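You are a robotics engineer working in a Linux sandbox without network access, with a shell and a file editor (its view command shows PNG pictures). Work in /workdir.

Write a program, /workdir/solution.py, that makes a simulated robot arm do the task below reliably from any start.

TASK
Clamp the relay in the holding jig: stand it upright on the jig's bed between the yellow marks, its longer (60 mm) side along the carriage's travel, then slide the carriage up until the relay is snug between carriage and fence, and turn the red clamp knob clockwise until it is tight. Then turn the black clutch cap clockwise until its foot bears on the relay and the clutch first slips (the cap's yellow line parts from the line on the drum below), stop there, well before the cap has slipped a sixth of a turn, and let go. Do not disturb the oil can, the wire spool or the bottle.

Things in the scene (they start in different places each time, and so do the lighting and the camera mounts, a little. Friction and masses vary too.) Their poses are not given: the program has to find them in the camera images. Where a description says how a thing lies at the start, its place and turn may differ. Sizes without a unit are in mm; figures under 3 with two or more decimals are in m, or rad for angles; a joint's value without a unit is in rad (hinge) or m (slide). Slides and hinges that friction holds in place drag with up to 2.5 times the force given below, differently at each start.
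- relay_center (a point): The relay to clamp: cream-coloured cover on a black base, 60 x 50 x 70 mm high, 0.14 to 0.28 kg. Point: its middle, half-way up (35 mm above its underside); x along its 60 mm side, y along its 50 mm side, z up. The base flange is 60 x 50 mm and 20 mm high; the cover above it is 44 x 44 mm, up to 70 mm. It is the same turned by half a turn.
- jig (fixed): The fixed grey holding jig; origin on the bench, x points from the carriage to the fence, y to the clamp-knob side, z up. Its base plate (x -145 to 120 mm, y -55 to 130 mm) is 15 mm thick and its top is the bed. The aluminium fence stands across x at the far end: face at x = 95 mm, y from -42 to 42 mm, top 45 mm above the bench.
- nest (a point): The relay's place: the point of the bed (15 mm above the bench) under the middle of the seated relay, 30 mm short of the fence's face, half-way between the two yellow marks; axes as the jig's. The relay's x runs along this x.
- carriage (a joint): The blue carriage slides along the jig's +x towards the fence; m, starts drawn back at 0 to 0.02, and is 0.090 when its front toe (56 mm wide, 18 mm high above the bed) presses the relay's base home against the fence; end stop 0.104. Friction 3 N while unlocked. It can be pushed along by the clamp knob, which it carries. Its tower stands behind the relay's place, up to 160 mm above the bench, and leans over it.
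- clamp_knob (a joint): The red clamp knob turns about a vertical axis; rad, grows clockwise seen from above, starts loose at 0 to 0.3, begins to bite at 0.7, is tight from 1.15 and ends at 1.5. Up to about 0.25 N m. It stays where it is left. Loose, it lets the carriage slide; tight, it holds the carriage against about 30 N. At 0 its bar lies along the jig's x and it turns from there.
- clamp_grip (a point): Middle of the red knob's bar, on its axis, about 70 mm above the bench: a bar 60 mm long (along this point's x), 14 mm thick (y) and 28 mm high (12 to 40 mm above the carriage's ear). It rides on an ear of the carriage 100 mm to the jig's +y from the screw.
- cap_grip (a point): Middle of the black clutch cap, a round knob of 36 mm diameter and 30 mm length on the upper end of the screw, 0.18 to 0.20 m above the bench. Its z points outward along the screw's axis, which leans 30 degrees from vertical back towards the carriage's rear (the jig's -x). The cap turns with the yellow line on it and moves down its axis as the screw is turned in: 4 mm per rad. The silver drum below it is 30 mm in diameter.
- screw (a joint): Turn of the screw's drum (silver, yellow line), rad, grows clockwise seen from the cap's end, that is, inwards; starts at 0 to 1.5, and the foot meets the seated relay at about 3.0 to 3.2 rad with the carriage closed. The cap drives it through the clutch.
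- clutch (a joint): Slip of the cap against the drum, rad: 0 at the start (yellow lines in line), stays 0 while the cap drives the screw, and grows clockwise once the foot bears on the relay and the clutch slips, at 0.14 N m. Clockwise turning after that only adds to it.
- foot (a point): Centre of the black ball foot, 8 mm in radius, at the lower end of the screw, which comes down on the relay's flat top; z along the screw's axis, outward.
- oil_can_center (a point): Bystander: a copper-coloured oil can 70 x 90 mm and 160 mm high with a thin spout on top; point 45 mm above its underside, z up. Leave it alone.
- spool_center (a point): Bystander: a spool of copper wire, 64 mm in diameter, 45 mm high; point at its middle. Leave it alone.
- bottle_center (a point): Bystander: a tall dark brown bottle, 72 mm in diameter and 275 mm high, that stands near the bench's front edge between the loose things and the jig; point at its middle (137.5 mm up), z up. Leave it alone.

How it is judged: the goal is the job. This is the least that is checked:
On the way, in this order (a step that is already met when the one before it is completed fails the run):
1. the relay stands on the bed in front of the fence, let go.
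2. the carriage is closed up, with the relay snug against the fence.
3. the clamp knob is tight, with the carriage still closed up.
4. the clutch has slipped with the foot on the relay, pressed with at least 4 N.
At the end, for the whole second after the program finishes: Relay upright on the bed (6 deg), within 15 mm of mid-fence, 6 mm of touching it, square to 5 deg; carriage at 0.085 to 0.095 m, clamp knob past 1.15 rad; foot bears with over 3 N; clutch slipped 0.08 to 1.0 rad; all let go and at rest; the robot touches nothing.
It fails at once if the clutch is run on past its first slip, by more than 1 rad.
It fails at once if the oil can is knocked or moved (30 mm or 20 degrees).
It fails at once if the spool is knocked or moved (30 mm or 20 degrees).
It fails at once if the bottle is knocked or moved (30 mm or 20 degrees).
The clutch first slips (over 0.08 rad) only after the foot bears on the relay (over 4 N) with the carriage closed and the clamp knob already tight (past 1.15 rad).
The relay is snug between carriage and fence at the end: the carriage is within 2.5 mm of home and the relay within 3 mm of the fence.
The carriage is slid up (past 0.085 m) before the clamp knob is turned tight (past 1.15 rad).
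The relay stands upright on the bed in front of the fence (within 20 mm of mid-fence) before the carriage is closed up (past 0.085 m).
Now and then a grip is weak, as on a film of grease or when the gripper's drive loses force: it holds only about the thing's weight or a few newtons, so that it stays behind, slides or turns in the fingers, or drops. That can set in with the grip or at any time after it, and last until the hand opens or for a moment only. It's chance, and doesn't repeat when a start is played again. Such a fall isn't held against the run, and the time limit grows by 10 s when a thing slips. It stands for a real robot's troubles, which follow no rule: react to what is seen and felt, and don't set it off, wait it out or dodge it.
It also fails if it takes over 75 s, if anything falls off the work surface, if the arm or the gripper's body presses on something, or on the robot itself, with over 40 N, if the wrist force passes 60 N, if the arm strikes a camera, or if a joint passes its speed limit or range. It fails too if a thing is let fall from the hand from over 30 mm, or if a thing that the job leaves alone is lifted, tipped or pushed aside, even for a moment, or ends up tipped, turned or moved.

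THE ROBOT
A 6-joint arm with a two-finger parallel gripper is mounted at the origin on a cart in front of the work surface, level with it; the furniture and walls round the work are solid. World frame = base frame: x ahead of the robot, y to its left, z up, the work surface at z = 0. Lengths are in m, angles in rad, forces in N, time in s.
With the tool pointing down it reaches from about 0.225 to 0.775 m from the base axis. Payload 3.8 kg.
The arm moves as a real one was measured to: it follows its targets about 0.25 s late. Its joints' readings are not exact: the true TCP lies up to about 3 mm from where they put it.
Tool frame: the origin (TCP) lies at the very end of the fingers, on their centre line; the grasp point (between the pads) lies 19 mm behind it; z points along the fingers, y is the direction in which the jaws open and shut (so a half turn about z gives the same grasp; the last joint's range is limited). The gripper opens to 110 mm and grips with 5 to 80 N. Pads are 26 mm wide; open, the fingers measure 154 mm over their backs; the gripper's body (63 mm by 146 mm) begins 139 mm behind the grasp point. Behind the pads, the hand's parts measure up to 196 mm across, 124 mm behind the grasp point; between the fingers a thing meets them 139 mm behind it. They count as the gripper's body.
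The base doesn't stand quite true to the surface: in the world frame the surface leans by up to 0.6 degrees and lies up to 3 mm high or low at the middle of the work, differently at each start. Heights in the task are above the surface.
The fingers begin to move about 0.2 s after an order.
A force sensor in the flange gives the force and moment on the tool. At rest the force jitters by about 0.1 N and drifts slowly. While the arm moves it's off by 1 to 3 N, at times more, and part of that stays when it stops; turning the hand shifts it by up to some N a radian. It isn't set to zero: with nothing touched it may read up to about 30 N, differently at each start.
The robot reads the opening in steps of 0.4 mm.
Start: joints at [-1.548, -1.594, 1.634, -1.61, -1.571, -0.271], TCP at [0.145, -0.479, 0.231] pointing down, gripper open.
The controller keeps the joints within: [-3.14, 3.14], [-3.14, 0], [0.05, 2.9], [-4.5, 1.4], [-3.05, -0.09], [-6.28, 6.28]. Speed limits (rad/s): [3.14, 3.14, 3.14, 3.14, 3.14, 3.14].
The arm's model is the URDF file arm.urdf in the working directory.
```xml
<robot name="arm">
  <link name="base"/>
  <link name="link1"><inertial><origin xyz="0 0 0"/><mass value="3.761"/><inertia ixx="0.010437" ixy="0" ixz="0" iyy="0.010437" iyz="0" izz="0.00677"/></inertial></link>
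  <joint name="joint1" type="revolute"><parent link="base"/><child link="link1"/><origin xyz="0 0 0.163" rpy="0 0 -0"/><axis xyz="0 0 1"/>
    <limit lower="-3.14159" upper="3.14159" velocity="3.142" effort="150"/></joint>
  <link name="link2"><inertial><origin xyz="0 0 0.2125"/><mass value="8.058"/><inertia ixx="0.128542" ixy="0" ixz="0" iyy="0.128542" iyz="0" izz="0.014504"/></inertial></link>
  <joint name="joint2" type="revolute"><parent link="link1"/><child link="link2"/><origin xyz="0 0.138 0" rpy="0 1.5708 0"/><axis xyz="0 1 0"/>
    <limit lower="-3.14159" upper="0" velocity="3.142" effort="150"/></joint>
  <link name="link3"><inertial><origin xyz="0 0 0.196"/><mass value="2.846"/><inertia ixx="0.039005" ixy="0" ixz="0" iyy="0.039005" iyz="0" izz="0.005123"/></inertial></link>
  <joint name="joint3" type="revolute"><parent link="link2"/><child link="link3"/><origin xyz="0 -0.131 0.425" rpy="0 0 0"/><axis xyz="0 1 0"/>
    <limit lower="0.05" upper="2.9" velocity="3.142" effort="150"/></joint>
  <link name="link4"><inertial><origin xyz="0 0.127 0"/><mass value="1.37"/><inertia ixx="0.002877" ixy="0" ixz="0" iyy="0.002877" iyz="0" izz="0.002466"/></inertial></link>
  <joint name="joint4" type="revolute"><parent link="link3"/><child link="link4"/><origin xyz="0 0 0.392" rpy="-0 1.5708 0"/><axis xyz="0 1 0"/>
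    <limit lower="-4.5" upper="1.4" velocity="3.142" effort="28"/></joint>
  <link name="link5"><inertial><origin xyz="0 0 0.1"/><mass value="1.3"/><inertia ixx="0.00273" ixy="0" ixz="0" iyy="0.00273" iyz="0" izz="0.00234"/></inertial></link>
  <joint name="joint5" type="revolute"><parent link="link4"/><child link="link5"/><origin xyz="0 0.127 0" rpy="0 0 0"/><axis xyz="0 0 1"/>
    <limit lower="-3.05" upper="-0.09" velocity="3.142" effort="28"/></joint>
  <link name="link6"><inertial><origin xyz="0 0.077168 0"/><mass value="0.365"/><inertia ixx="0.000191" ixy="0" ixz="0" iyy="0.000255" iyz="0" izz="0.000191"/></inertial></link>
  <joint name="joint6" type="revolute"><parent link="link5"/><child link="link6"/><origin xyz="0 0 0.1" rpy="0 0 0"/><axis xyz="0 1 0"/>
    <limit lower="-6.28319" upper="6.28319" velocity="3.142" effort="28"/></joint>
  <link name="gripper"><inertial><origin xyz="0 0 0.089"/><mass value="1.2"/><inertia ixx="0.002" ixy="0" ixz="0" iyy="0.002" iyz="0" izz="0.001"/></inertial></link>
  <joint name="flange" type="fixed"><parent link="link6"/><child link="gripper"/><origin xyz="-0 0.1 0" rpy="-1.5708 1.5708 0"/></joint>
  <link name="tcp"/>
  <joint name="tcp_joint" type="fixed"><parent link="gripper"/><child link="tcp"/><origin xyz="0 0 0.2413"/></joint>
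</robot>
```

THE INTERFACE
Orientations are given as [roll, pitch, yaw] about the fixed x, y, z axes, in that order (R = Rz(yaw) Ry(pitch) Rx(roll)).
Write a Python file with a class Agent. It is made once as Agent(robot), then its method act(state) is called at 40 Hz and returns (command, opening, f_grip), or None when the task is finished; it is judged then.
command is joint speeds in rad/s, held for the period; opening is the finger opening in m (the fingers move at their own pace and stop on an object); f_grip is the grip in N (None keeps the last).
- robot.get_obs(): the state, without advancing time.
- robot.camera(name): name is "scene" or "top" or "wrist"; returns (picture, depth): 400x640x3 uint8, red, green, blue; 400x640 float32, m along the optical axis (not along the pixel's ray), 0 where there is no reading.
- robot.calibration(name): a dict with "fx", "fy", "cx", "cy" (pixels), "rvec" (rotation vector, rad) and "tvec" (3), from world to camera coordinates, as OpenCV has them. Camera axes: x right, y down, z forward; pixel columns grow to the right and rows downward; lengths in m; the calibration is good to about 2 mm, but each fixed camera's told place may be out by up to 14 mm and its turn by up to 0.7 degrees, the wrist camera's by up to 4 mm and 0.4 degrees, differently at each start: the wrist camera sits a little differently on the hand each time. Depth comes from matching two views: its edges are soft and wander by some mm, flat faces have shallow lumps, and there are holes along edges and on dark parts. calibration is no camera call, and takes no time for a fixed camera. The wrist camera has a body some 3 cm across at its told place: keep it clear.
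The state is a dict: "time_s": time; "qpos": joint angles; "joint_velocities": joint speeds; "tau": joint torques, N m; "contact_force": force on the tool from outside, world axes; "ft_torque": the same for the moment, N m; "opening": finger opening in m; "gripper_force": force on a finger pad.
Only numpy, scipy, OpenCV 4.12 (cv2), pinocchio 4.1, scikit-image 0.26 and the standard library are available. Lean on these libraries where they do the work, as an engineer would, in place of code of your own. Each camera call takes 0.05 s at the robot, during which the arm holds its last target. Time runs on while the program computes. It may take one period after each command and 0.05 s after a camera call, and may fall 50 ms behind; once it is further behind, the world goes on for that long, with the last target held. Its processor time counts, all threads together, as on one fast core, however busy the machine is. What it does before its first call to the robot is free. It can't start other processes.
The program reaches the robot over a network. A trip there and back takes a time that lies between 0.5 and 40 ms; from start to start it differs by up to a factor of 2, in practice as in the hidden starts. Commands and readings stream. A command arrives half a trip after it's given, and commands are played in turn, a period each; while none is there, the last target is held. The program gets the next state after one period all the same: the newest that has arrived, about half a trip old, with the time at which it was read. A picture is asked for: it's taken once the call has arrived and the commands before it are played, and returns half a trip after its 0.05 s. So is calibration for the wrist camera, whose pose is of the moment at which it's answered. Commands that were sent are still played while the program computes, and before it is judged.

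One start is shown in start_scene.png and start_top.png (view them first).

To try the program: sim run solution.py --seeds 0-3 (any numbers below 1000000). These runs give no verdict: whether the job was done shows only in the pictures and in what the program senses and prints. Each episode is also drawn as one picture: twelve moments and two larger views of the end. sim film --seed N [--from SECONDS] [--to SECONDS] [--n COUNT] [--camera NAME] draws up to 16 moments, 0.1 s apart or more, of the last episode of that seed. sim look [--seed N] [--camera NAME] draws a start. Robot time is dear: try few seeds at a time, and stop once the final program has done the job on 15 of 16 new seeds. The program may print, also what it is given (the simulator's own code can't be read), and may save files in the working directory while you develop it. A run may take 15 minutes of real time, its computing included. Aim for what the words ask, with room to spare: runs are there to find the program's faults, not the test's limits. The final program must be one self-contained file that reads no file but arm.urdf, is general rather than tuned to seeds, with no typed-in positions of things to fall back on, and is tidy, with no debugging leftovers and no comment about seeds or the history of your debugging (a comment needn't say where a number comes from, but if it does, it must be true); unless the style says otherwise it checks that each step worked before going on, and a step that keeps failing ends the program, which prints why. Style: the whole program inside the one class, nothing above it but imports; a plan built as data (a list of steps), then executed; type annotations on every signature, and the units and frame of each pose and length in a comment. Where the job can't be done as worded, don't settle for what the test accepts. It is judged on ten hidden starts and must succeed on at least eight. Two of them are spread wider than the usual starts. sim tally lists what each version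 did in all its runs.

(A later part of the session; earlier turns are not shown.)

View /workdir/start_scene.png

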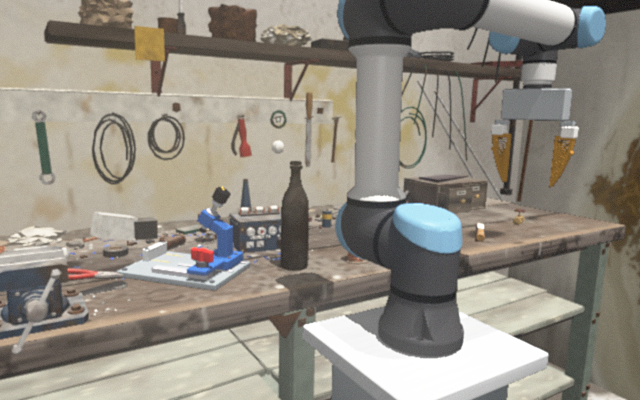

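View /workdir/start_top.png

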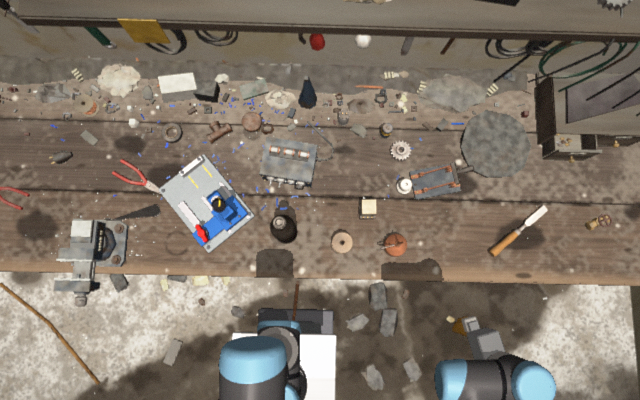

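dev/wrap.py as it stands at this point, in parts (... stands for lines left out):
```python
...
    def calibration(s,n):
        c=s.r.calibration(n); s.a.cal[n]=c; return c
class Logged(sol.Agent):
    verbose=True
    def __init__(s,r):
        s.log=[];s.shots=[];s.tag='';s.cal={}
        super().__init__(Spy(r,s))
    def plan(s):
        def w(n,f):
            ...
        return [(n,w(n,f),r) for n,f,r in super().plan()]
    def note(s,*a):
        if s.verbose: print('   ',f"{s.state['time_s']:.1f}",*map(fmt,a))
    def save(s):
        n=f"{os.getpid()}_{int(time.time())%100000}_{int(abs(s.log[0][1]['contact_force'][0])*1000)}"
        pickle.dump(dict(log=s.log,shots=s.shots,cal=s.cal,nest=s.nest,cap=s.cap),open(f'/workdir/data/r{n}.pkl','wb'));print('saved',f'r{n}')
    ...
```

```bash
cd /workdir; cat > solution.py <<'E'
from collections.abc import Callable, Generator
from types import SimpleNamespace
from typing import Any

import cv2
import numpy as np
import pinocchio as pin
from scipy import ndimage
from scipy.spatial.transform import Rotation


class Agent:
    """Clamps the relay in the jig.

    Lengths are in m, angles in rad, forces in N, times in s. A pose is a 4x4 matrix. The frames:
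      world: the robot's base;
      tool:  at the fingertips, z along the fingers, jaws along y, camera on the -x side;
      nest:  on the bed under the seated relay's middle, x towards the fence, y towards the knob;
      relay: at the middle of its underside, x along the 60 mm side, z up through the cover;
      cap:   at the middle of its end face, z outward along the screw, y as the nest's.
    Every action is a generator that yields one joint target per control period, and raises
    RuntimeError with the reason if it sees or feels that it has not worked.
    """

    Motion = Generator[np.ndarray, None, Any]
    Step = tuple[str, Callable[[], Motion], str]

    PERIOD = 0.025  # s
    JOINT_SPEED = 2.6  # rad/s, the most that is ever commanded
    TRIES = 4  # failures of one step that end the program

    SAFE_Z = 0.310  # m, world: whatever is this high clears the bottle
    CARRY_Z = 0.195  # m, world: clears everything but the bottle and the jig's cap
    OVER_JIG_Z = 0.250  # m, world: clears the jig's cap

    FINGER_SIDE_X = -0.0103  # m, tool frame: the fingers' face towards the camera
    FINGER_ROOT_Z = -0.124  # m, tool frame: the face of the carriers on which the fingers sit

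    RELAY_BOXES = np.array([[[-0.030, -0.025, 0.000], [0.030, 0.025, 0.020]],  # m, relay frame: flange
                            [[-0.022, -0.022, 0.020], [0.022, 0.022, 0.070]]])  # m, relay frame: cover
    RELAY_HEIGHT = 0.070  # m, along the relay's z
    COVER_WIDTH, RELAY_OPENING = 0.044, 0.064  # m along the tool's y: the thing, the jaws round it
    KNOB_WIDTH, KNOB_OPENING = 0.014, 0.034  # m, likewise
    CAP_WIDTH, CAP_OPENING = 0.036, 0.054  # m, likewise

    FENCE_TOP = np.array([0.037, 0.0, 0.030])  # m, nest frame: middle of the fence's top face
    KNOB_HOME = np.array([-0.072, 0.100, 0.069])  # m, nest frame: knob's top with the carriage home
    CAP_HOME = np.array([-0.076, 0.0, 0.191])  # m, nest frame: cap's end, about, with the carriage home
    SCREW_LEAN = np.pi / 6  # rad from the nest's z towards its -x
    SCREW_LEAD = 0.004  # m/rad along the cap's -z
    KNOB_TIGHT = 1.34  # rad clockwise, between where the knob is tight and its end stop

    def __init__(self, robot: Any) -> None:
        self.robot = robot
        self.model = pin.buildModelFromUrdf("arm.urdf")
        self.data = self.model.createData()
        self.tcp_id = self.model.getFrameId("tcp")
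        self.state: dict[str, Any] = {}
        self.lenses: dict[str, dict[str, Any]] = {}
        self.target = np.zeros(6)  # rad, the joint target that the controller holds
        self.opening = 0.110  # m along the tool's y, as ordered
        self.grip = 40.0  # N, as ordered
        self.mount = np.eye(4)  # wrist camera's pose; m, tool frame
        self.parked = np.eye(4)  # tool pose out of the top camera's way; m, world
        self.top_shift = np.zeros(2)  # m, world xy: correction to what the top camera measures
        self.background = np.zeros((0, 0))  # m above the bench, per top camera pixel, without the relay
        self.clutter = np.zeros((0, 3))  # m, world: points of what stands on the bench, without the relay
        self.nearby = np.zeros((0, 3))  # m, world: likewise round the relay, from the wrist camera
        self.free_spot = np.zeros(3)  # m, world: where the relay stood at the start
        self.last_seen: np.ndarray | None = None  # m, world: point under the relay; None once it is lost
        self.relay = np.eye(4)  # pose; m, world
        self.held = np.eye(4)  # relay's pose; m, tool frame
        self.aloft = False  # the relay is being carried, so the jaws must stay shut
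        self.goal = np.eye(4)  # pose in which the carried relay is to be set down; m, world
        self.nest = np.eye(4)  # pose; m, world
        self.knob = np.eye(4)  # pose of the middle of the knob's top, x along its bar; m, nest frame
        self.cap = np.eye(4)  # pose; m, world
        self.routine = self.execute(self.plan())

    # ---------------------------------------------------------------- plan

    def plan(self) -> list[Step]:
        """The steps in order: name, action, and the step to go back to if it fails."""
        return [
            ("calibrate", self.calibrate_wrist_camera, "calibrate"),
            ("survey", self.survey_bench, "survey"),
            ("measure jig", self.measure_jig, "measure jig"),
            ("find relay", self.find_relay, "find relay"),
            ("pick relay", self.pick_relay, "find relay"),
            ("carry relay", self.carry_relay, "find relay"),
            ("seat relay", self.seat_relay, "find relay"),
            ("close carriage", self.close_carriage, "close carriage"),
            ("tighten knob", self.tighten_knob, "close carriage"),
            ("turn cap", self.turn_cap, "turn cap"),
        ]

    def execute(self, steps: list[Step]) -> Motion:
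        names = [name for name, _, _ in steps]
        failures = dict.fromkeys(names, 0)
        index = 0
        while index < len(steps):
            name, action, resume = steps[index]
            try:
                yield from action()
                index += 1
            except RuntimeError as reason:
                failures[name] += 1
                print(f"{self.state['time_s']:.1f} s: '{name}' failed: {reason}.")
                yield from self.back_out()
                if failures[name] == self.TRIES:
                    print(f"Giving up: '{name}' failed {self.TRIES} times, the last time because {reason}.")
                    return
                index = names.index("carry relay" if self.aloft else resume)
        print(f"{self.state['time_s']:.1f} s: the relay is clamped.")

    def act(self, state: dict[str, Any]) -> tuple[np.ndarray, float, float] | None:
        if not self.state:
            self.target = np.array(state["qpos"], dtype=float)
            self.parked = self.ordered()
        self.state = state
        joints = next(self.routine, None)
        if joints is None:
            return None
        speed = (joints - self.target) / self.PERIOD
        speed /= max(1.0, np.abs(speed).max() / self.JOINT_SPEED)
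        self.target = self.target + speed * self.PERIOD
        return speed, self.opening, self.grip

    @staticmethod
    def require(condition: Any, reason: str) -> None:
        if not condition:
            raise RuntimeError(reason)

    def back_out(self) -> Motion:
        """After a failure: lets go of anything but the carried relay, and draws the hand back."""
        self.aloft = self.aloft and self.holds_relay()
        if self.opening == 0.0 and not self.aloft:
            yield from self.release(min(self.state["opening"] + 0.020, 0.110))
        if self.ordered()[2, 3] < self.CARRY_Z + 0.015:
            away = self.pose([0, 0, -0.055])  # m, tool frame
            yield from self.move([self.ordered() @ away], limit=np.inf)

    # ---------------------------------------------------------------- steps: getting bearings

    def calibrate_wrist_camera(self) -> Motion:
        """Corrects the camera's told place on the hand by where it sees the open fingers."""
        yield from self.settle()
        self.lenses = {name: self.robot.calibration(name) for name in ("top", "wrist")}
        self.mount = np.linalg.inv(self.tool()) @ self.told_pose("wrist")
        x, y, z = np.moveaxis(self.look(self.tool()).points, -1, 0)  # m, tool frame
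        half = self.state["opening"] / 2
        finger = (z > -0.070) & (z < -0.020)
        pads = [finger & (abs(x) < 0.005) & (abs(y - side * half) < 0.008) for side in (1, -1)]
        self.require(min(pad.sum() for pad in pads) > 50, "the pads are not in view")
        middle = np.mean([np.median(y[pad]) for pad in pads])
        out = abs(y - middle) - half  # m along the tool's y, outward from the pads
        flank = finger & (z < -0.045) & (out > 0.006) & (out < 0.011)
        root = (abs(z - self.FINGER_ROOT_Z) < 0.008) & (abs(x - 0.006) < 0.006) & (abs(out - 0.018) < 0.007)
        self.require(min(flank.sum(), root.sum()) > 50, "the fingers are not in view")
        self.mount[:3, 3] -= [np.median(x[flank]) - self.FINGER_SIDE_X, middle,
                              np.median(z[root]) - self.FINGER_ROOT_Z]

    def survey_bench(self) -> Motion:
        """Finds the jig, the relay and the clutter roughly, from the top camera."""
        yield from self.settle()
        view = self.look_from_top()
        xy, z = view.points[..., :2], view.points[..., 2]  # m, world; m above the bench
        tower = xy[self.largest(view.blue & (abs(z - 0.135) < 0.03), 10, "the carriage")].mean(0)
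        reach = np.linalg.norm(xy - tower, axis=-1)
        knob = xy[self.largest(view.red & (abs(z - 0.075) < 0.025) & (reach < 0.17), 15, "the clamp knob")].mean(0)
        ahead = (xy - tower) @ [knob[1] - tower[1], tower[0] - knob[0]] > 0
        shiny = (view.sat < 40) & (view.val > 120)
        fence = self.largest(ahead & shiny & (abs(z - 0.045) < 0.008) & (reach < 0.21)
                             & (np.linalg.norm(xy - knob, axis=-1) < 0.26), 30, "the fence")
        self.nest = self.nest_from(xy[fence].mean(0), knob, 0.045)

        cream = (abs(view.hue - 25.0) < 8) & (view.sat > 12) & (view.sat < 100) & (view.val > 120)
        cover = self.largest(cream & (abs(z - self.RELAY_HEIGHT) < 0.012), 50, "the relay")
        self.free_spot = np.r_[xy[cover].mean(0), 0.0]
        self.background = np.where(np.linalg.norm(xy - self.free_spot[:2], axis=-1) < 0.055, 0.0, z)
        tops = view.points[(self.background > 0.020) & (self.background < 0.290)]
        self.clutter = np.vstack([tops * [1, 1, share] for share in (1.0, 0.8, 0.6, 0.4)])

    def measure_jig(self) -> Motion:
        """Refines the nest's pose with the wrist camera, from the bed, the fence and the knob."""
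        above = self.nest @ self.pose([-0.145, 0.030, self.SAFE_Z - 0.015]) @ self.down()  # m, world
        yield from self.travel(above, self.SAFE_Z)
        view = self.look(self.nest)
        x, y, z = np.moveaxis(view.points - self.FENCE_TOP, -1, 0)  # m, nest axes, from the expected fence
        fence = self.largest((abs(x) < 0.045) & (abs(y) < 0.080) & (abs(z) < 0.012) & (view.sat < 50),
                             150, "the fence")
        x, y, z = np.moveaxis(view.points - np.median(view.points[fence], axis=0), -1, 0)  # from the seen fence
        plate = (abs(x + 0.085) < 0.095) & (abs(y - 0.037) < 0.080) & (abs(z + 0.030) < 0.007)
        self.require(plate.sum() > 1500, "the jig's bed is not in view")
        bed = self.fit_plane(view.points[plate], 0.002)  # pose; m, rough nest frame
        points = self.into(bed, view.points)  # m, the bed's frame
        top = ndimage.binary_dilation(fence, iterations=2) & (abs(points[..., 2] - self.FENCE_TOP[2]) < 0.004)
        self.require(top.any() and abs(np.ptp(points[top][:, 1]) - 0.084) < 0.012, "the fence has the wrong size")
        knob = self.largest(view.red & (abs(points[..., 2] - self.KNOB_HOME[2]) < 0.005), 80, "the clamp knob")
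        nest = bed @ self.nest_from(points[top].mean(0)[:2], points[knob].mean(0)[:2], self.FENCE_TOP[2])
        self.knob = self.pose(self.into(nest, view.points[knob].mean(0)))
        self.top_shift = self.nest[:2, :3] @ nest[:3, 3]
        self.nest = self.nest @ nest
        self.clutter[:, :2] += self.top_shift
        self.free_spot[:2] += self.top_shift
        self.last_seen = self.free_spot

    # ---------------------------------------------------------------- steps: the relay

    def find_relay(self) -> Motion:
        """Measures the relay from above; a lost one is first sought with the top camera."""
        self.opening = self.RELAY_OPENING
        guess, self.last_seen = self.last_seen, None  # m, world
        if guess is None:
            yield from self.travel(self.pose([0, 0, self.SAFE_Z - self.parked[2, 3]]) @ self.parked, self.SAFE_Z)
            points = self.look_from_top().points
            new = ndimage.binary_opening(abs(points[..., 2] - self.background - 0.055) < 0.030)
            patch = self.largest(new & (points[..., 2] < 0.22), 60, "the relay")
            guess = np.r_[points[patch].mean(0)[:2], np.median(self.background[patch])]
        facing = self.pose([*guess[:2], self.SAFE_Z], np.arctan2(guess[1], guess[0]))  # m, world
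        yield from self.travel(facing @ self.pose([-0.030, 0, 0]) @ self.down(), self.SAFE_Z)
        view = self.look()
        self.relay = self.locate_relay(view, guess)
        self.last_seen = guess
        self.nearby = self.surroundings(view)

    def pick_relay(self) -> Motion:
        """Grips the cover, lifts it a little and checks that it came along."""
        grasp = self.choose_grasp()  # tool pose; m, relay frame
        hover = self.pose([0, 0, -0.080])  # m, tool frame
        yield from self.travel(self.relay @ grasp @ hover, self.SAFE_Z)
        if self.relay[2, 2] > 0.8:
            closer = self.locate_relay(self.look(), self.last_seen)  # pose; m, world
            closer = max((closer, closer @ self.pose([0, 0, 0], np.pi)), key=lambda pose: pose[:3, 0] @ self.relay[:3, 0])
            agree, self.relay = closer[:3, 0] @ self.relay[:3, 0] > 0.95, closer
            self.require(agree, "two looks at the relay disagree")
        yield from self.move([self.relay @ grasp @ hover, self.relay @ grasp], speed=0.2, limit=12.0)
        yield from self.close(self.COVER_WIDTH, 50.0)
        self.held = np.linalg.inv(self.tool()) @ self.relay
        yield from self.move([self.pose([0, 0, 0.018]) @ self.ordered()], speed=0.15)
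        self.require(self.holds_relay(), "the relay stayed behind")
        if self.gripped_straight():
            held = self.locate_held_relay()
            self.require(np.linalg.norm(held[:3, 3] - self.held[:3, 3]) < 0.006, "the relay slides in the jaws")
            self.held = held

    def carry_relay(self) -> Motion:
        """Brings the relay over the nest or, if it had toppled, upright over the free spot."""
        self.aloft, self.last_seen = True, None
        if self.gripped_straight():
            camera_side = -self.held[0, :3]  # relay frame; to be turned away from the tower and the bottle
            self.goal = self.nest @ self.pose([-0.003, 0, 0], 0.0 if camera_side[:2] @ [1, 0.5] > 0 else np.pi)
            hover = self.pose([0, 0, 0.045] - 0.006 * self.nest[:3, 0]) @ self.goal @ np.linalg.inv(self.held)
            via = self.way_round(self.ordered()[:2, 3], hover[:2, 3])
        else:
            self.goal = self.choose_standing_pose()
            hover, via = self.pose([0, 0, 0.045]) @ self.goal @ np.linalg.inv(self.held), None
        height = (self.SAFE_Z if via is None else self.CARRY_Z) + self.held[2, 3]
        yield from self.travel(hover, height, via, speed=0.45)
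        self.last_seen = self.goal[:3, 3]

    def seat_relay(self) -> Motion:
        """Lowers the relay until it touches, lets go and checks how it stands."""
        self.require(self.holds_relay(), "the relay has dropped")
        straight = self.gripped_straight()
        if straight:
            self.held = self.locate_held_relay()
        gap = 0.003 if straight else 0.015  # m, world z: the stretch that is covered by feel
        seat = self.goal @ np.linalg.inv(self.held)  # tool pose; m, world
        yield from self.move([self.pose([0, 0, gap]) @ seat], speed=0.12, limit=12.0)
        yield from self.creep(np.array([0.0, 0.0, -1.0]), gap + 0.006, 4.0)
        self.aloft = False
        yield from self.release(self.RELAY_OPENING)
        yield from self.move([self.ordered() @ self.pose([0, 0, -0.075])])
        self.require(straight, "the toppled relay has only been stood up, and needs a straight grip")
        relay = np.linalg.inv(self.nest) @ self.locate_relay(self.look(), self.nest[:3, 3])  # pose; m, nest frame
        self.require(relay[2, 2] > 0.995 and abs(relay[0, 0]) > 0.995 and abs(relay[1, 3]) < 0.005
                     and -0.015 < relay[0, 3] < 0.004, "the relay does not stand between the marks")

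    # ---------------------------------------------------------------- steps: the jig

    def close_carriage(self) -> Motion:
        """Grips the knob and pushes the carriage by it until the relay stops it."""
        self.opening = self.KNOB_OPENING
        hover = self.pose([0, 0, 0.025]) @ self.down()  # tool pose; m, knob frame
        yield from self.travel(self.nest @ self.knob @ hover, self.OVER_JIG_Z)
        self.knob = self.locate_knob()
        grasp = self.nest @ self.knob @ self.pose([0, 0, -0.022]) @ self.down()  # tool pose; m, world
        yield from self.move([self.nest @ self.knob @ hover, grasp], speed=0.15, limit=12.0)
        yield from self.close(self.KNOB_WIDTH, 50.0)
        if self.knob_angle() > 0.55:
            yield from self.move([grasp @ self.pose([0, 0, 0], 0.35 - self.knob_angle())], spin=1.5)
        along = self.nest[:3, 0]
        rapid = max(self.KNOB_HOME[0] - self.knob[0, 3] - 0.007, -0.004)  # m along the nest's x
        yield from self.move([self.pose(along * rapid) @ self.ordered()], speed=0.10)
        stopped = yield from self.creep(along, 0.016, 10.0)
        self.knob = self.locate_knob()
        self.require(abs(self.knob[0, 3] - self.KNOB_HOME[0]) < 0.004, "the carriage is not home")
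        self.require(stopped, "the carriage met no resistance")
        slid = self.knob[:2, 3] - self.into(self.nest, self.tool()[:3, 3])[:2]  # m, nest frame
        self.require(np.linalg.norm(slid) < 0.003, "the knob slid in the jaws")

    def tighten_knob(self) -> Motion:
        """Turns the knob while leaning on the carriage, lets go and checks both."""
        home = self.knob[0, 3]  # m, nest frame
        lean = self.pose(0.001 * self.nest[:3, 0])  # m, world
        turn = self.pose([0, 0, 0], self.KNOB_TIGHT - self.knob_angle())  # tool frame
        yield from self.move([lean @ self.ordered() @ turn], spin=1.5)
        yield from self.release(self.KNOB_OPENING)
        yield from self.move([self.ordered() @ self.pose([0, 0, -0.047])])
        self.knob = self.locate_knob()
        self.require(self.knob_angle() > 1.22, "the knob is not tight")
        self.require(self.knob[0, 3] > home - 0.003, "the carriage has crept back")

    def turn_cap(self) -> Motion:
        """Screws the foot down until the clutch is felt to slip, and lets go.

        The hand advances with the thread. Once the clutch slips the cap turns on but no longer
        advances, so the force along the screw climbs sharply; the camera then confirms that it
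        is the clutch that gives and not the grip.
        """
        self.opening = self.CAP_OPENING
        self.cap = self.nest @ self.pose(self.CAP_HOME) @ self.tilt(-self.SCREW_LEAN)
        yield from self.travel(self.cap @ self.pose([0, 0, 0.030]) @ self.down(), self.OVER_JIG_Z)
        view = self.look(self.cap)
        end = self.locate_cap(view)  # pose; m, expected cap frame
        angle = self.line_angle(view, end)
        self.cap = self.cap @ end
        grasp = self.cap @ self.pose([0, 0, -0.025]) @ self.down()  # tool pose; m, world
        yield from self.move([self.cap @ self.pose([0, 0, 0.010]) @ self.down(), grasp], speed=0.12, limit=12.0)
        yield from self.close(self.CAP_WIDTH, 60.0)

        felt, turned = yield from self.screw_in(max(3.9 - angle, 0.6))
        self.require(felt, "no slip of the clutch was felt")
        in_hand = np.linalg.inv(grasp) @ self.cap  # cap's pose; m, tool frame
        before = self.line_angle(self.look(self.tool() @ in_hand), np.eye(4))
        yield from self.move([self.ordered() @ self.pose([0, 0, 0], 0.12)], limit=35.0)
        after = self.line_angle(self.look(self.tool() @ in_hand), np.eye(4))
        self.require(abs(self.wrap(after - before)) < 0.12, "the cap turns in the jaws")
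        self.require(angle + turned + self.wrap(after - angle) > 2.95, "the cap stopped short of the relay")
        yield from self.release(self.CAP_OPENING)
        yield from self.move([self.ordered() @ self.pose([0, 0, -0.060])], limit=np.inf)

    def screw_in(self, most: float) -> Motion:
        """Follows the thread for up to `most` rad; returns whether the cap stopped advancing, and the turn."""
        start, rest = self.ordered(), self.state["contact_force"]
        pushes, turned = [], 0.0  # N along the tool's z; rad
        while turned < most:
            pushes.append((rest - self.state["contact_force"]) @ start[:3, 2])
            if np.mean(pushes[-2:]) - np.median(pushes[-24:][:10]) > 5.0:
                return True, turned
            self.require(np.linalg.norm(self.state["contact_force"] - rest) < 35.0, "the cap binds")
            turned += np.interp(most - turned, [1.0, 1.4], [0.6, 1.2]) * self.PERIOD
            yield self.ik(start @ self.pose([0, 0, self.SCREW_LEAD * turned], turned), self.target)
        return False, turned

    # ---------------------------------------------------------------- choosing poses

    def holds_relay(self) -> bool:
        return self.state["opening"] > self.COVER_WIDTH - 0.008

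    def gripped_straight(self) -> bool:
        return self.held[2, 2] < -0.85

    def knob_angle(self) -> float:
        """The knob's last measured turn, rad clockwise."""
        return -np.arctan2(self.knob[1, 0], self.knob[0, 0])

    def choose_grasp(self) -> np.ndarray:
        """The roomiest grasp of the cover, slanted if the relay has toppled: tool pose; m, relay frame."""
        options = []  # grasp, and its handicap in m of room
        for quarter in range(4):
            side = self.pose([0, 0, 0], quarter * np.pi / 2)
            if self.relay[2, 2] > 0.8:
                # With the jaws along the relay's x, the fingers have to stay above the fence.
                height, handicap = (0.038, 0.006) if quarter % 2 else (0.028, 0.0)
                options.append((self.pose([0, 0, height]) @ side @ self.down(), handicap))
            else:
                options += [(self.pose([0, 0, 0.047]) @ side @ self.tilt(slant) @ self.pose([0, 0, -0.010])
                             @ self.down(), 0.02 * abs(slant)) for slant in (-1.35, -0.9, 0.9, 1.35)]
        scores = [self.rate(self.relay @ grasp) - handicap for grasp, handicap in options]
        self.require(max(scores) > -np.inf, "there is no room to grip the relay")
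        return options[int(np.argmax(scores))][0]

    def choose_standing_pose(self) -> np.ndarray:
        """The roomiest way to stand a slantwise gripped relay on the free spot: its pose; m, world."""
        grasp = np.linalg.inv(self.held)  # tool pose; m, relay frame
        slant = np.arccos(-grasp[2, 2])
        axis = np.cross(grasp[:3, 2], [0, 0, -1]) / np.sin(slant)
        lean = self.pose([0, 0, 0], rotvec=axis * max(slant - 1.05, 0.0))  # it rocks upright from this
        options = [self.pose(self.free_spot, yaw) @ lean for yaw in np.arange(12) * np.pi / 6]
        scores = [self.rate(relay @ grasp) for relay in options]
        self.require(max(scores) > -np.inf, "there is no room to stand the relay up")
        return options[int(np.argmax(scores))]

    def rate(self, tool: np.ndarray) -> float:
        """Merit of a tool pose (m, world): its room in m, less a little for a twisted wrist; -inf if unfit."""
        high = tool @ self.pose([0, 0, -0.080])  # pose; m, world
        high[2, 3] = self.SAFE_Z
        wrist = (high @ [0, 0, -0.341, 1])[:2]  # m, world
        slanted = tool[2, 2] > -0.97
        if tool[2, 2] > -0.45 or abs(tool[2, 1]) > 0.6 or (slanted and not 0.30 < np.linalg.norm(wrist) < 0.72):
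            return -np.inf
        try:
            joints = self.ik(tool, self.ik(high, self.target))
        except RuntimeError:
            return -np.inf
        room = self.clearance(self.into(tool, np.vstack([self.clutter, self.nearby])))
        if room < -0.003 or not -2.8 < joints[4] < -0.35:
            return -np.inf
        return min(room, 0.025) - 0.001 * abs(self.wrap(joints[5]))

    def clearance(self, points: np.ndarray) -> float:
        """Least gap (m) between points (m, tool frame) and the opened hand as it comes in along its z."""
        points = points[np.abs(points[:, :2]).max(1) < 0.15]
        half = self.RELAY_OPENING / 2
        # Each part's front z, middle x, and half sizes in x and y; m, tool frame.
        parts = [(0.000, 0.0, 0.013, half + 0.012), (-0.020, 0.0, 0.013, half + 0.022),  # fingers
                 (-0.060, 0.0, 0.013, half + 0.033), (-0.120, 0.0, 0.020, half + 0.043),
                 (-0.158, 0.0, 0.032, 0.073), (-0.203, -0.080, 0.018, 0.018)]  # body, camera
        gap = 1.0
        for front, mid_x, half_x, half_y in parts:
            outside = np.c_[abs(points[:, 0] - mid_x) - half_x, abs(points[:, 1]) - half_y, points[:, 2] - front]
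            distance = np.linalg.norm(np.maximum(outside, 0), axis=1) + np.minimum(outside.max(1), 0)
            gap = min(gap, distance.min(initial=1.0))
        return gap

    def way_round(self, start: np.ndarray, end: np.ndarray) -> np.ndarray | None:
        """A point that leads from `start` to `end` well clear of tall things (all m, world xy), or None."""
        tall = self.clutter[self.clutter[:, 2] > self.CARRY_Z - 0.02][::2, :2]
        across = np.array([end[1] - start[1], start[0] - end[0]]) / (np.linalg.norm(end - start) + 1e-9)
        across *= np.sign(across[0])  # away from the bench's front edge
        best, best_score = None, -np.inf
        for share in (0.2, 0.35, 0.5, 0.65):
            for swerve in np.arange(0.0, 0.21, 0.025):
                via = start + share * (end - start) + swerve * across
                track = np.vstack([np.linspace(start, via, 15), np.linspace(via, end, 15)])
                room = np.linalg.norm(track[:, None] - tall, axis=-1).min(initial=1.0)
                score = min(room, 0.11) - 0.05 * swerve - 0.001 * abs(share - 0.5)
                if room > 0.075 and np.linalg.norm(via) < 0.73 and score > best_score:
                    best, best_score = via, score
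        return best

    # ---------------------------------------------------------------- seeing

    def told_pose(self, name: str) -> np.ndarray:
        """A camera's pose as its calibration told it; m, world."""
        return np.linalg.inv(self.pose(self.lenses[name]["tvec"], rotvec=self.lenses[name]["rvec"]))

    def look(self, frame: np.ndarray | None = None, name: str = "wrist") -> SimpleNamespace:
        """A picture as per-pixel colours, rays and points (NaN if unread); m, in `frame`, else world."""
        picture, depth = self.robot.camera(name)
        lens = self.lenses[name]
        camera = self.tool() @ self.mount if name == "wrist" else self.told_pose(name)  # pose; m, world
        if frame is not None:
            camera = np.linalg.inv(frame) @ camera
        rows, cols = np.indices(depth.shape)
        rays = np.dstack([(cols - lens["cx"]) / lens["fx"], (rows - lens["cy"]) / lens["fy"], np.ones(depth.shape)])
        rays = cv2.transform(rays.astype(np.float32), camera[:3, :3])
        depth = np.where(depth > 0, depth, np.nan).astype(np.float32)
        hue, sat, val = cv2.split(cv2.cvtColor(picture, cv2.COLOR_RGB2HSV))
        return SimpleNamespace(
            eye=camera[:3, 3], rays=rays, depth=depth, hue=hue, sat=sat, val=val,
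            points=rays * depth[..., None] + camera[:3, 3].astype(np.float32),
            red=((hue < 6) | (hue > 171)) & (sat > 120), blue=(hue > 96) & (hue < 120) & (sat > 90),
            yellow=(hue > 19) & (hue < 36) & (sat > 90) & (val > 60))

    def look_from_top(self) -> SimpleNamespace:
        """The top camera's view of what the arm can reach; m, world xy and height above the bench."""
        view = self.look(name="top")
        x, y, z = np.moveaxis(view.points, -1, 0)
        reachable = (np.hypot(x, y) < 0.85) & (x > 0.25)
        bench = self.fit_plane(view.points[reachable & (abs(z) < 0.04)][::9], 0.005)  # pose; m, world
        z[:] = np.where(reachable, (view.points - bench[:3, 3]) @ bench[:3, 2], np.nan)
        view.points[..., :2] += self.top_shift
        return view

    def largest(self, mask: np.ndarray, least: int, what: str) -> np.ndarray:
        """The mask's largest connected patch, which must have `least` pixels."""
        labels, _ = ndimage.label(mask)
        sizes = np.bincount(labels.ravel(), minlength=2)[1:]
        self.require(sizes.max() >= least, f"{what} is not in view")
        return labels == sizes.argmax() + 1

    def fit_plane(self, points: np.ndarray, tolerance: float) -> np.ndarray:
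        """Pose of the roughly level plane on which most points lie; m, the points' frame."""
        middle = points[:, :2].mean(0)
        design = np.c_[points[:, :2] - middle, np.ones(len(points))]
        plane = np.array([0, 0, np.median(points[:, 2])])
        for widen in (6, 4, 2, 1.5, 1, 1):
            inside = abs(points[:, 2] - design @ plane) < widen * tolerance
            plane = np.linalg.lstsq(design[inside], points[inside, 2], rcond=None)[0]
        slope = Rotation.align_vectors([[-plane[0], -plane[1], 1]], [[0, 0, 1]])[0]
        return self.pose([*middle, plane[2]], rotvec=slope.as_rotvec())

    def on_plane(self, view: SimpleNamespace, mask: np.ndarray, plane: np.ndarray) -> np.ndarray:
        """Where the masked pixels' rays meet a plane (pose; m, view's frame): x + iy; m, its frame."""
        eye, rays = self.into(plane, view.eye), view.rays[mask] @ plane[:3, :3]
        return (eye - rays * eye[2] / rays[:, 2:])[:, :2] @ [1, 1j]

    def nest_from(self, fence: np.ndarray, knob: np.ndarray, fence_z: float) -> np.ndarray:
        """The nest's pose from the xy of fence and knob and the fence's top z; m, all in one level frame."""
        run = fence - knob
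        self.require(0.13 < np.linalg.norm(run) < 0.26, "fence and knob do not fit the jig")
        yaw = np.arctan2(run[1], run[0]) + np.arcsin(self.KNOB_HOME[1] / np.linalg.norm(run))
        return self.pose([*fence, fence_z], yaw) @ self.pose(-self.FENCE_TOP)

    def cover_face(self, view: SimpleNamespace, mask: np.ndarray) -> np.ndarray:
        """Pose of the cover's upper face within the mask, up to quarter turns; m, the view's frame."""
        mask = self.largest(mask & (view.val > 55), 200, "the relay")
        points = view.points[mask]
        plane = self.fit_plane(points[points[:, 2] > np.percentile(points[:, 2], 85) - 0.012], 0.0015)
        level = np.zeros_like(mask)
        level[mask] = abs(self.into(plane, points)[:, 2]) < 0.003
        face = self.largest(ndimage.binary_opening(ndimage.binary_fill_holes(level)), 200, "the relay's cover")
        spots = self.on_plane(view, face, plane)
        middle = spots.mean()
        return plane @ self.pose([middle.real, middle.imag, 0], np.angle(-((spots - middle) ** 4).sum()) / 4)

    def relay_depth(self, view: SimpleNamespace, mask: np.ndarray, relay: np.ndarray) -> np.ndarray:
        """Depth (m) that the masked pixels would read of a relay so posed (m, view's frame); inf off it."""
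        eye, rays = self.into(relay, view.eye), view.rays[mask] @ relay[:3, :3]
        hits = (self.RELAY_BOXES[:, :, None] - eye) / (rays + 1e-12)
        enter, leave = hits.min(1).max(-1), hits.max(1).min(-1)
        return np.where(enter < leave, enter, np.inf).min(0)

    def locate_relay(self, view: SimpleNamespace, guess: np.ndarray) -> np.ndarray:
        """Pose of the relay, upright or on a side, that rests near the point `guess`; m, world."""
        x, y, z = np.moveaxis(view.points - guess.astype(np.float32), -1, 0)
        near = (np.hypot(x, y) < 0.055) & (z < 0.090)
        face = self.cover_face(view, near & (z > 0.034) & ~view.blue)
        faces = [self.pose([0, 0, self.RELAY_HEIGHT]),  # poses of the cover's top and sides; m, relay frame
                 self.pose([0.022, 0, 0.045], rotvec=[0, np.pi / 2, 0]),
                 self.pose([0, 0.022, 0.045], rotvec=[-np.pi / 2, 0, 0])]
        options = [face @ self.pose([0, 0, 0], quarter * np.pi / 2) @ np.linalg.inv(seen)
                   for seen in faces for quarter in range(4)]
        floor = (guess[2] + np.percentile(z[near], 25) - view.eye[2]) / view.rays[near][:, 2]  # m of depth
        misfits = [np.minimum(abs(np.minimum(self.relay_depth(view, near, relay), floor) - view.depth[near]),
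                              0.02).mean() for relay in options]
        return options[int(np.argmin(misfits))]

    def surroundings(self, view: SimpleNamespace) -> np.ndarray:
        """Points (m, world) of what stands round the relay, without the blur round it and the fingers."""
        height = view.points[..., 2] - self.last_seen[2]
        near = np.linalg.norm(view.points[..., :2] - self.relay[:2, 3], axis=-1) < 0.16
        own = view.points[..., 2] > self.SAFE_Z - 0.015
        own[near] |= np.isfinite(self.relay_depth(view, near, self.relay))
        return view.points[near & (height > 0.020) & ~ndimage.maximum_filter(own, 11)]

    def locate_held_relay(self) -> np.ndarray:
        """Pose of the straight gripped relay, which may have slid or swung in the jaws; m, tool frame."""
        view = self.look(self.tool() @ self.down())
        x, y, z = np.moveaxis(view.points, -1, 0)  # m from the fingertips, z back towards the wrist
        face = self.down() @ self.cover_face(view, (abs(x) < 0.045) & (abs(y) < 0.0205) & (abs(z - 0.03) < 0.04))
        swing = Rotation.align_vectors([face[:3, 2] * [1, 0, 1]], [self.held[:3, 2]])[0]
        held = self.pose(face[:3, 3] * [1, 0, 1])
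        held[:3, :3] = swing.as_matrix() @ self.held[:3, :3]
        return held @ self.pose([0, 0, -self.RELAY_HEIGHT])

    def locate_knob(self) -> np.ndarray:
        """Pose of the middle of the knob's top, x along its bar; m, nest frame."""
        view = self.look(self.nest)
        _, y, z = np.moveaxis(view.points - self.KNOB_HOME.astype(np.float32), -1, 0)
        knob = self.largest(view.red & (abs(y) < 0.045) & (abs(z) < 0.010), 80, "the clamp knob")
        level = np.percentile(z[knob], 65)
        top = ndimage.binary_fill_holes(knob & (abs(z - level) < 0.003))
        plane = self.pose([0, 0, self.KNOB_HOME[2] + level])
        spots = self.on_plane(view, top, plane)
        middle = spots.mean()
        midway = -0.75  # rad: the bar's heading lies within a quarter turn of this
        heading = midway + np.angle(((spots - middle) ** 2).sum() * np.exp(-2j * midway)) / 2
        return plane @ self.pose([middle.real, middle.imag, 0], heading)

    def locate_cap(self, view: SimpleNamespace) -> np.ndarray:
        """Pose of the cap's end face; m, in the view's frame, which is the cap's expected one."""
        x, y, z = np.moveaxis(view.points, -1, 0)
        end = self.largest((np.hypot(x, y) < 0.035) & (abs(z) < 0.018) & ~view.blue, 300, "the cap")
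        level = np.median(z[end & (z > np.percentile(z[end], 70) - 0.003)])
        face = ndimage.binary_fill_holes(self.largest(end & (abs(z - level) < 0.003), 300, "the cap's end"))
        middle = self.on_plane(view, face, self.pose([0, 0, level])).mean()
        return self.pose([middle.real, middle.imag, level])

    def line_angle(self, view: SimpleNamespace, end: np.ndarray) -> float:
        """Clockwise turn (rad) of the yellow line on the cap's end (pose; m, view's frame) from its x."""
        x, y, z = np.moveaxis(view.points - end[:3, 3].astype(np.float32), -1, 0)
        line = self.largest(view.yellow & (np.hypot(x, y) < 0.014) & (z > -0.004) & (z < 0.020), 15, "the cap's line")
        spots = x[line] + 1j * y[line]
        heading = np.exp(0.5j * np.angle(((spots - spots.mean()) ** 2).sum()))
        heading *= np.sign((spots.mean() / heading).real)
        return (1.0 - np.angle(heading)) % (2 * np.pi) - 1.0

    # ---------------------------------------------------------------- moving

    def wait(self, duration: float) -> Motion:
        for _ in range(round(duration / self.PERIOD)):
            yield self.target

    def settle(self) -> Motion:
        """Waits for the lagging arm to come to rest."""
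        for _ in range(30):
            yield self.target
            if np.abs(self.state["qpos"] - self.target).max() < 0.0012:
                return

    def close(self, width: float, force: float) -> Motion:
        """Grips with `force` (N) and checks that the jaws stop at the thing's `width` (m, tool y)."""
        self.opening, self.grip = 0.0, force
        yield from self.wait(0.3)
        for _ in range(20):
            before = self.state["opening"]
            yield from self.wait(0.1)
            if abs(before - self.state["opening"]) < 0.0005:
                break
        self.require(abs(self.state["opening"] - width) < 0.008, "the jaws did not stop on the thing")

    def release(self, opening: float) -> Motion:
        """Opens the jaws to `opening` (m, tool y)."""
        self.opening = opening
        for _ in range(60):
            yield self.target
            if self.state["opening"] > opening - 0.003:
                return

    def travel(self, goal: np.ndarray, height: float, via: np.ndarray | None = None, speed: float = 0.55) -> Motion:
        """Goes up to `height`, across (by the xy `via`, if given) and down to the pose `goal`; m, world."""
        rise, across = self.ordered(), goal.copy()
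        for corner in (rise, across):
            corner[2, 3] = max(corner[2, 3], height)
        path = [rise, across, goal]
        if via is not None:
            path.insert(1, self.pose(np.r_[via - across[:2, 3], 0]) @ across)
        yield from self.move(path, speed, spin=2.2, unwind=True)

    def move(self, path: list[np.ndarray], speed: float = 0.3, spin: float = 2.0, limit: float = 30.0,
             unwind: bool = False) -> Motion:
        """Takes the tool through the poses (m, world) in straight lines with rounded corners, and rests.

        `speed` (m/s) and `spin` (rad/s) are peaks; a change in force of over `limit` (N) stops it.
        With `unwind`, the second leg brings the last joint back to within half a turn of zero.
        """
        start = here = self.ordered()
        joints, legs, clock = self.target, [], 0.0
        for index, there in enumerate(path):
            ahead = self.ik(there, joints)
            ahead[5] = self.wrap(ahead[5]) if unwind and index == 1 else joints[5] + self.wrap(ahead[5] - joints[5])
            twist = ahead[5] - joints[5]  # rad about the tool's z
            swing = pin.log3((there @ self.pose([0, 0, 0], -twist))[:3, :3] @ here[:3, :3].T)  # rad, world
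            shift = there[:3, 3] - here[:3, 3]  # m, world
            need = max(np.linalg.norm(shift) / speed, np.abs(ahead - joints).max() / spin)  # s at peak speed
            if need > 0.0005:
                duration = max(1.875 * need, 0.9 * need ** 0.4)
                begin = clock - 0.25 * min(duration, legs[-1][1]) if legs else 0.0
                legs.append((begin, duration, shift, swing, twist))
                here, joints, clock = there, ahead, begin + duration
        rest = self.state["contact_force"]
        for now in np.arange(self.PERIOD, clock + self.PERIOD, self.PERIOD):
            pose = start.copy()
            for begin, duration, shift, swing, twist in legs:
                share = min(max((now - begin) / duration, 0.0), 1.0)
                share = share ** 3 * (10 - 15 * share + 6 * share ** 2)
                pose[:3, :3] = pin.exp3(share * swing) @ pose[:3, :3] @ pin.exp3(np.array([0, 0, share * twist]))
                pose[:3, 3] += share * shift
            if np.linalg.norm(self.state["contact_force"] - rest) > limit:
                yield from self.halt()
                raise RuntimeError("the hand ran into something")
            self.require(not self.aloft or self.holds_relay(), "the relay has dropped")
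            yield self.ik(pose, self.target)
        yield from self.settle()

    def halt(self) -> Motion:
        """Takes the target back to where the lagging arm is."""
        joints = np.array(self.state["qpos"])
        for _ in range(8):
            yield joints

    def creep(self, direction: np.ndarray, distance: float, force: float) -> Motion:
        """Inches along `direction` (world) by up to `distance` (m); returns whether `force` (N) stopped it."""
        start, rest = self.ordered(), self.state["contact_force"]
        for gone in np.arange(0, distance, 0.009 * self.PERIOD):
            if (rest - self.state["contact_force"]) @ direction > force:
                yield from self.halt()
                return True
            yield self.ik(self.pose(direction * gone) @ start, self.target)
        yield from self.halt()
        return False

    # ---------------------------------------------------------------- geometry

    @staticmethod
    def wrap(angle: float) -> float:
        return (angle + np.pi) % (2 * np.pi) - np.pi

    @staticmethod
    def pose(position: Any, yaw: float = 0.0, rotvec: Any = None) -> np.ndarray:
        """Pose from a position (m) and a turn about z or a rotation vector (rad), in the same frame."""
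        pose = np.eye(4)
        pose[:3, :3] = pin.exp3(np.array([0, 0, yaw] if rotvec is None else rotvec, dtype=float))
        pose[:3, 3] = position
        return pose

    def tilt(self, angle: float) -> np.ndarray:
        """A frame's own pose with its z leant by `angle` (rad) towards its x."""
        return self.pose([0, 0, 0], rotvec=[0, angle, 0])

    @staticmethod
    def down() -> np.ndarray:
        """Tool pose at a frame's origin, pointing along its -z, with the camera on its +x side."""
        return np.diag([-1.0, 1.0, -1.0, 1.0])

    @staticmethod
    def into(frame: np.ndarray, points: np.ndarray) -> np.ndarray:
        """Points (m) in the frame whose pose is given in the points' own frame."""
        return (points - frame[:3, 3]) @ frame[:3, :3]

    def fk(self, joints: np.ndarray) -> np.ndarray:
        """The tool's pose at these joint angles; m, world."""
        pin.framesForwardKinematics(self.model, self.data, np.asarray(joints, dtype=float))
        return self.data.oMf[self.tcp_id].homogeneous.copy()

    def tool(self) -> np.ndarray:
        """The tool's measured pose; m, world."""
        return self.fk(self.state["qpos"])

    def ordered(self) -> np.ndarray:
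        """The tool's ordered pose; m, world."""
        return self.fk(self.target)

    def ik(self, goal: np.ndarray, seed: np.ndarray) -> np.ndarray:
        """Joint angles near `seed`, and within range, that put the tool at the pose `goal` (m, world)."""
        joints = seed.copy()
        low, high = self.model.lowerPositionLimit[:5] + 0.05, self.model.upperPositionLimit[:5] - 0.05
        for _ in range(60):
            pose = self.fk(joints)
            error = np.r_[goal[:3, 3] - pose[:3, 3], pin.log3(goal[:3, :3] @ pose[:3, :3].T)]
            if np.abs(error).max() < 1e-6:
                return joints
            jacobian = pin.computeFrameJacobian(self.model, self.data, joints, self.tcp_id, pin.LOCAL_WORLD_ALIGNED)
            step = np.linalg.solve(jacobian.T @ jacobian + 1e-6 * np.eye(6), jacobian.T @ error)
            joints += step / max(1.0, np.abs(step).max() / 0.3)
            joints[:5] = np.clip(joints[:5], low, high)
        raise RuntimeError("a pose is out of reach")
E
python - <<'E'
s=open('/workdir/dev/wrap.py').read()
s=s.replace("    def save(s):",'''    def spy(s,n):
        f=getattr(sol.Agent,n)
        def g(*a,**k):
            o=f(s,*a,**k); s.note(n,o if n!='locate_relay' or s.tag!='seat relay' else np.linalg.inv(s.nest)@o); return o
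        setattr(s,n,g)
    def screw_in(s,m):
        o=yield from super().screw_in(m); s.note('screw',*o); return o
    def clearance(s,p):
        o=super().clearance(p); s.rooms.append(round(o*1000)); return o
    def choose_grasp(s):
        s.rooms=[]
        try: o=super().choose_grasp()
        finally: s.note('rooms',s.rooms)
        s.note('grasp',o); return o
    def truth(s):
        """extra looks after the job, to measure the result"""
        s.tag='truth'; print(f"job end {s.state['time_s']:.1f}")
        v=s.look(s.cap); end=s.locate_cap(v); a=s.line_angle(v,end); cap=s.cap@end
        best=None
        for da in (0,.3,-.3,.6):
          for t in (.5,.35):
            T=cap@s.pose([0,0,-.03],-a-da)@s.tilt(t)@s.pose([.02,0,.05])@s.down()
            r=sol.Agent.clearance(s,s.into(T,s.clutter[s.clutter[:,2]>.22]))
            if best is None and r>.03: best=T
        if best is not None:
            H=s.ordered(); yield from s.move([best]); v=s.look(cap)
            x,y,z=np.moveaxis(v.points,-1,0); m=(np.hypot(x,y)<.026)&(z<0)&(z>-.06)&(v.hue>19)&(v.hue<36)&(v.sat>55)&(v.val>50)
            def cyl(r):
                e=v.eye;d=v.rays[m].astype(float);A=(d[:,:2]**2).sum(1);B=d[:,:2]@e[:2];C=e[:2]@e[:2]-r*r
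                p=e+d*((-B-np.sqrt(np.maximum(B*B-A*C,0)))/A)[:,None];return -np.angle((p[:,0]+1j*p[:,1])*np.exp(1j*a)),p[:,2]
            a1,z1=cyl(.0155);a2,z2=cyl(.0185);zm=np.percentile(z1,1)
            print(f'TRUTH cap angle {a:.2f} slip {np.median(a2[(z2>-.024)&(z2<-.006)])-np.median(a1[z1<zm+.003]):.2f} zmin {zm*1000:.1f}')
            yield from s.move([H])
        yield from s.travel(s.nest@s.pose([-.02,.11,.16],np.pi/2)@s.tilt(.3)@s.down(),.31); s.look()
    def execute(s,steps):
        yield from super().execute(steps)
        if s.extra and s.tag=='turn cap': yield from s.truth()
    def save(s):''').replace("verbose=True","verbose=True; extra=True").replace("super().__init__(Spy(r,s))","super().__init__(Spy(r,s)); s.rooms=[]\n        for n in('locate_relay','locate_held_relay','locate_knob','locate_cap','line_angle','way_round','choose_standing_pose'): s.spy(n)")
open('/workdir/dev/wrap.py','w').write(s)
E
sim run dev/run.py --seeds 4-7
```

```text
seed 4: ran (48.06 s)
  peaks (forces smoothed over 0.04 s; joint_speed as a share of its limit): {'wrist_N': 26.41, 'joint_speed': 0.69}
  printed:
    -- 0.0 calibrate
    -- 0.0 survey
    -- 0.1 measure jig
    -- 3.4 find relay
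        5.3 locate_relay [[ 577.9 -205.9    0.7] [  -0.8   -0.4 -154.9]]
    -- 5.3 pick relay
        5.3 rooms 44 40 44 40
        5.3 grasp [[ 0.  0. 28.] [180.   0.  -0.]]
        7.2 locate_relay [[ 578.8 -207.2    0.6] [ 0.3  0.5 23.6]]
        10.0 locate_held_relay [[-0.1 -0.  28.2] [-180.     0.1    0. ]]
    -- 10.0 carry relay
        10.0 way_round [609.3   2.1]
    -- 13.3 seat relay
        13.3 locate_held_relay [[-0.  -0.  28.2] [-180.     0.2    0. ]]
        16.8 locate_relay [[-3.3  0.5 -0.7] [ 0.1 -0.2  0.6]]
    -- 16.8 close carriage
        18.9 locate_knob [[-148.4  100.4   67.4] [ 0.   0.  -2.5]]
        24.3 locate_knob [[-70.   99.4  67.4] [ 0.   0.  -2.5]]
    -- 24.3 tighten knob
        28.1 locate_knob [[-71.9  98.3  67.3] [  0.    0.  -76.2]]
    -- 28.1 turn cap
        30.7 locate_cap [[-1.  -0.6  0.2] [0. 0. 0.]]
        30.7 line_angle 0.7457
        35.7 screw True 2.8801
        35.7 line_angle 0.7225
        36.9 line_angle 0.7284
    38.3 s: the relay is clamped.
    job end 38.3
        38.3 locate_cap [[ -0.2  -0.5 -10.7] [0. 0. 0.]]
        38.3 line_angle 3.6951
    TRUTH cap angle 3.70 slip 0.25 zmin -36.0
    saved r1583_24087_20605
seed 5: ran (49.48 s)
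  peaks (forces smoothed over 0.04 s; joint_speed as a share of its limit): {'wrist_N': 25.91, 'joint_speed': 0.69}
  printed:
    -- 0.0 calibrate
    -- 0.0 survey
    -- 0.1 measure jig
    -- 3.4 find relay
        5.4 locate_relay [[ 483.5 -287.3   -3.3] [  0.4   0.6 -44.8]]
    -- 5.4 pick relay
        5.4 rooms 32 30 32 30
        5.4 grasp [[ 0.  0. 28.] [180.   0. 180.]]
        7.2 locate_relay [[ 484.3 -287.9   -3.7] [  0.4   0.5 -44.4]]
        9.9 locate_held_relay [[-0.1  0.  28.3] [ 180.    -0.1 -180. ]]
    -- 9.9 carry relay
        9.9 way_round [622.3 -66.9]
    -- 13.6 seat relay
        13.6 locate_held_relay [[-0.1 -0.  28.4] [-180.    0. -180.]]
        17.2 locate_relay [[-3.6  0.1 -1.2] [ 0.   0.1 -1.5]]
    -- 17.2 close carriage
        19.4 locate_knob [[-156.2  100.6   67.6] [  0.    0.  -14.7]]
        24.7 locate_knob [[-70.7  99.9  67.3] [  0.    0.  -15.1]]
    -- 24.7 tighten knob
        28.2 locate_knob [[-72.3  99.2  67.2] [  0.    0.  -75.8]]
    -- 28.2 turn cap
        30.9 locate_cap [[-1.1 -0.   2.5] [0. 0. 0.]]
        30.9 line_angle 0.0901
        36.5 screw True 3.5829
        36.5 line_angle 0.0950
        37.6 line_angle 0.0843
    39.1 s: the relay is clamped.
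    job end 39.1
        39.1 locate_cap [[ -0.2   0.2 -13.3] [0. 0. 0.]]
        39.1 line_angle 3.7145
    TRUTH cap angle 3.71 slip 0.25 zmin -36.6
    saved r1584_24087_4113
seed 6: ran (48.98 s)
  peaks (forces smoothed over 0.04 s; joint_speed as a share of its limit): {'wrist_N': 27.78, 'joint_speed': 0.69}
  printed:
    -- 0.0 calibrate
    -- 0.0 survey
    -- 0.1 measure jig
    -- 3.4 find relay
        5.3 locate_relay [[ 620.7 -220.3   -1.4] [  0.7   0.4 102.2]]
    -- 5.3 pick relay
        5.3 rooms 53 64 53 64
        5.3 grasp [[ 0.  0. 28.] [180.   0.  -0.]]
        7.5 locate_relay [[ 621.8 -221.5   -1.3] [ -0.1   0.4 -76.9]]
        10.2 locate_held_relay [[ 0.  -0.  28.2] [-180.     0.3    0. ]]
    -- 10.2 carry relay
        10.2 way_round [613.2  -9.2]
    -- 13.9 seat relay
        13.9 locate_held_relay [[-0.1  0.  28.1] [-180.     0.3    0. ]]
        17.5 locate_relay [[-3.2  0.2 -0.4] [ 0.2 -0.1  0.5]]
    -- 17.5 close carriage
        19.6 locate_knob [[-159.7  100.3   67.8] [ 0.   0.  -4.5]]
        25.3 locate_knob [[-70.5  99.2  67.7] [ 0.   0.  -4.2]]
    -- 25.3 tighten knob
        29.1 locate_knob [[-72.   98.2  67.6] [  0.    0.  -76.6]]
    -- 29.1 turn cap
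        31.7 locate_cap [[-0.8 -0.8  0.8] [0. 0. 0.]]
        31.7 line_angle 0.7113
        36.6 screw True 2.8073
        36.6 line_angle 0.7128
        37.8 line_angle 0.7301
    39.3 s: the relay is clamped.
    job end 39.3
        39.3 locate_cap [[ -0.7  -0.8 -10.6] [0. 0. 0.]]
        39.3 line_angle 3.6727
    TRUTH cap angle 3.67 slip 0.32 zmin -35.9
    saved r1585_24088_9294
seed 7: ran (49.89 s)
  peaks (forces smoothed over 0.04 s; joint_speed as a share of its limit): {'wrist_N': 29.85, 'joint_speed': 0.69}
  printed:
    -- 0.0 calibrate
    -- 0.0 survey
    -- 0.1 measure jig
    -- 3.6 find relay
        5.5 locate_relay [[ 476.2 -134.3   -1.2] [  -0.5   -0.2 -152.6]]
    -- 5.5 pick relay
        5.5 rooms 41 83 41 41
        5.5 grasp [[ 0.  0. 28.] [180.   0.  -0.]]
        7.4 locate_relay [[ 477.8 -135.4   -1.5] [ 0.1 -0.2 26.7]]
        10.2 locate_held_relay [[-0.4 -0.  28.3] [-180.     0.1    0. ]]
    -- 10.2 carry relay
        10.2 way_round [598.6 -17. ]
    -- 13.6 seat relay
        13.6 locate_held_relay [[-0.5 -0.  28.3] [-180.     0.1    0. ]]
        17.1 locate_relay [[-3.4 -0.4 -0.3] [ 0.1 -0.1  0.4]]
    -- 17.1 close carriage
        19.3 locate_knob [[-156.5  101.2   67.9] [  0.    0.  -11.3]]
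        25.2 locate_knob [[-69.3  99.9  68. ] [  0.    0.  -11.7]]
    -- 25.2 tighten knob
        28.8 locate_knob [[-70.9  99.7  67.9] [  0.    0.  -75.7]]
    -- 28.8 turn cap
        31.3 locate_cap [[-0.6 -0.8  2.9] [0. 0. 0.]]
        31.3 line_angle 0.0751
        37.0 screw True 3.6204
        37.0 line_angle 0.0667
        38.0 line_angle 0.0473
    39.5 s: the relay is clamped.
    job end 39.5
        39.5 locate_cap [[  0.2   0.1 -13.1] [0. 0. 0.]]
        39.5 line_angle 3.6359
    TRUTH cap angle 3.64 slip 0.28 zmin -36.4
    saved r1587_24088_4922
seed 4 drawn, picture: /workdir/pics/film_23_4.png
seed 5 drawn, picture: /workdir/pics/film_23_5.png
seed 6 drawn, picture: /workdir/pics/film_23_6.png
seed 7 drawn, picture: /workdir/pics/film_23_7.png
4 run
```

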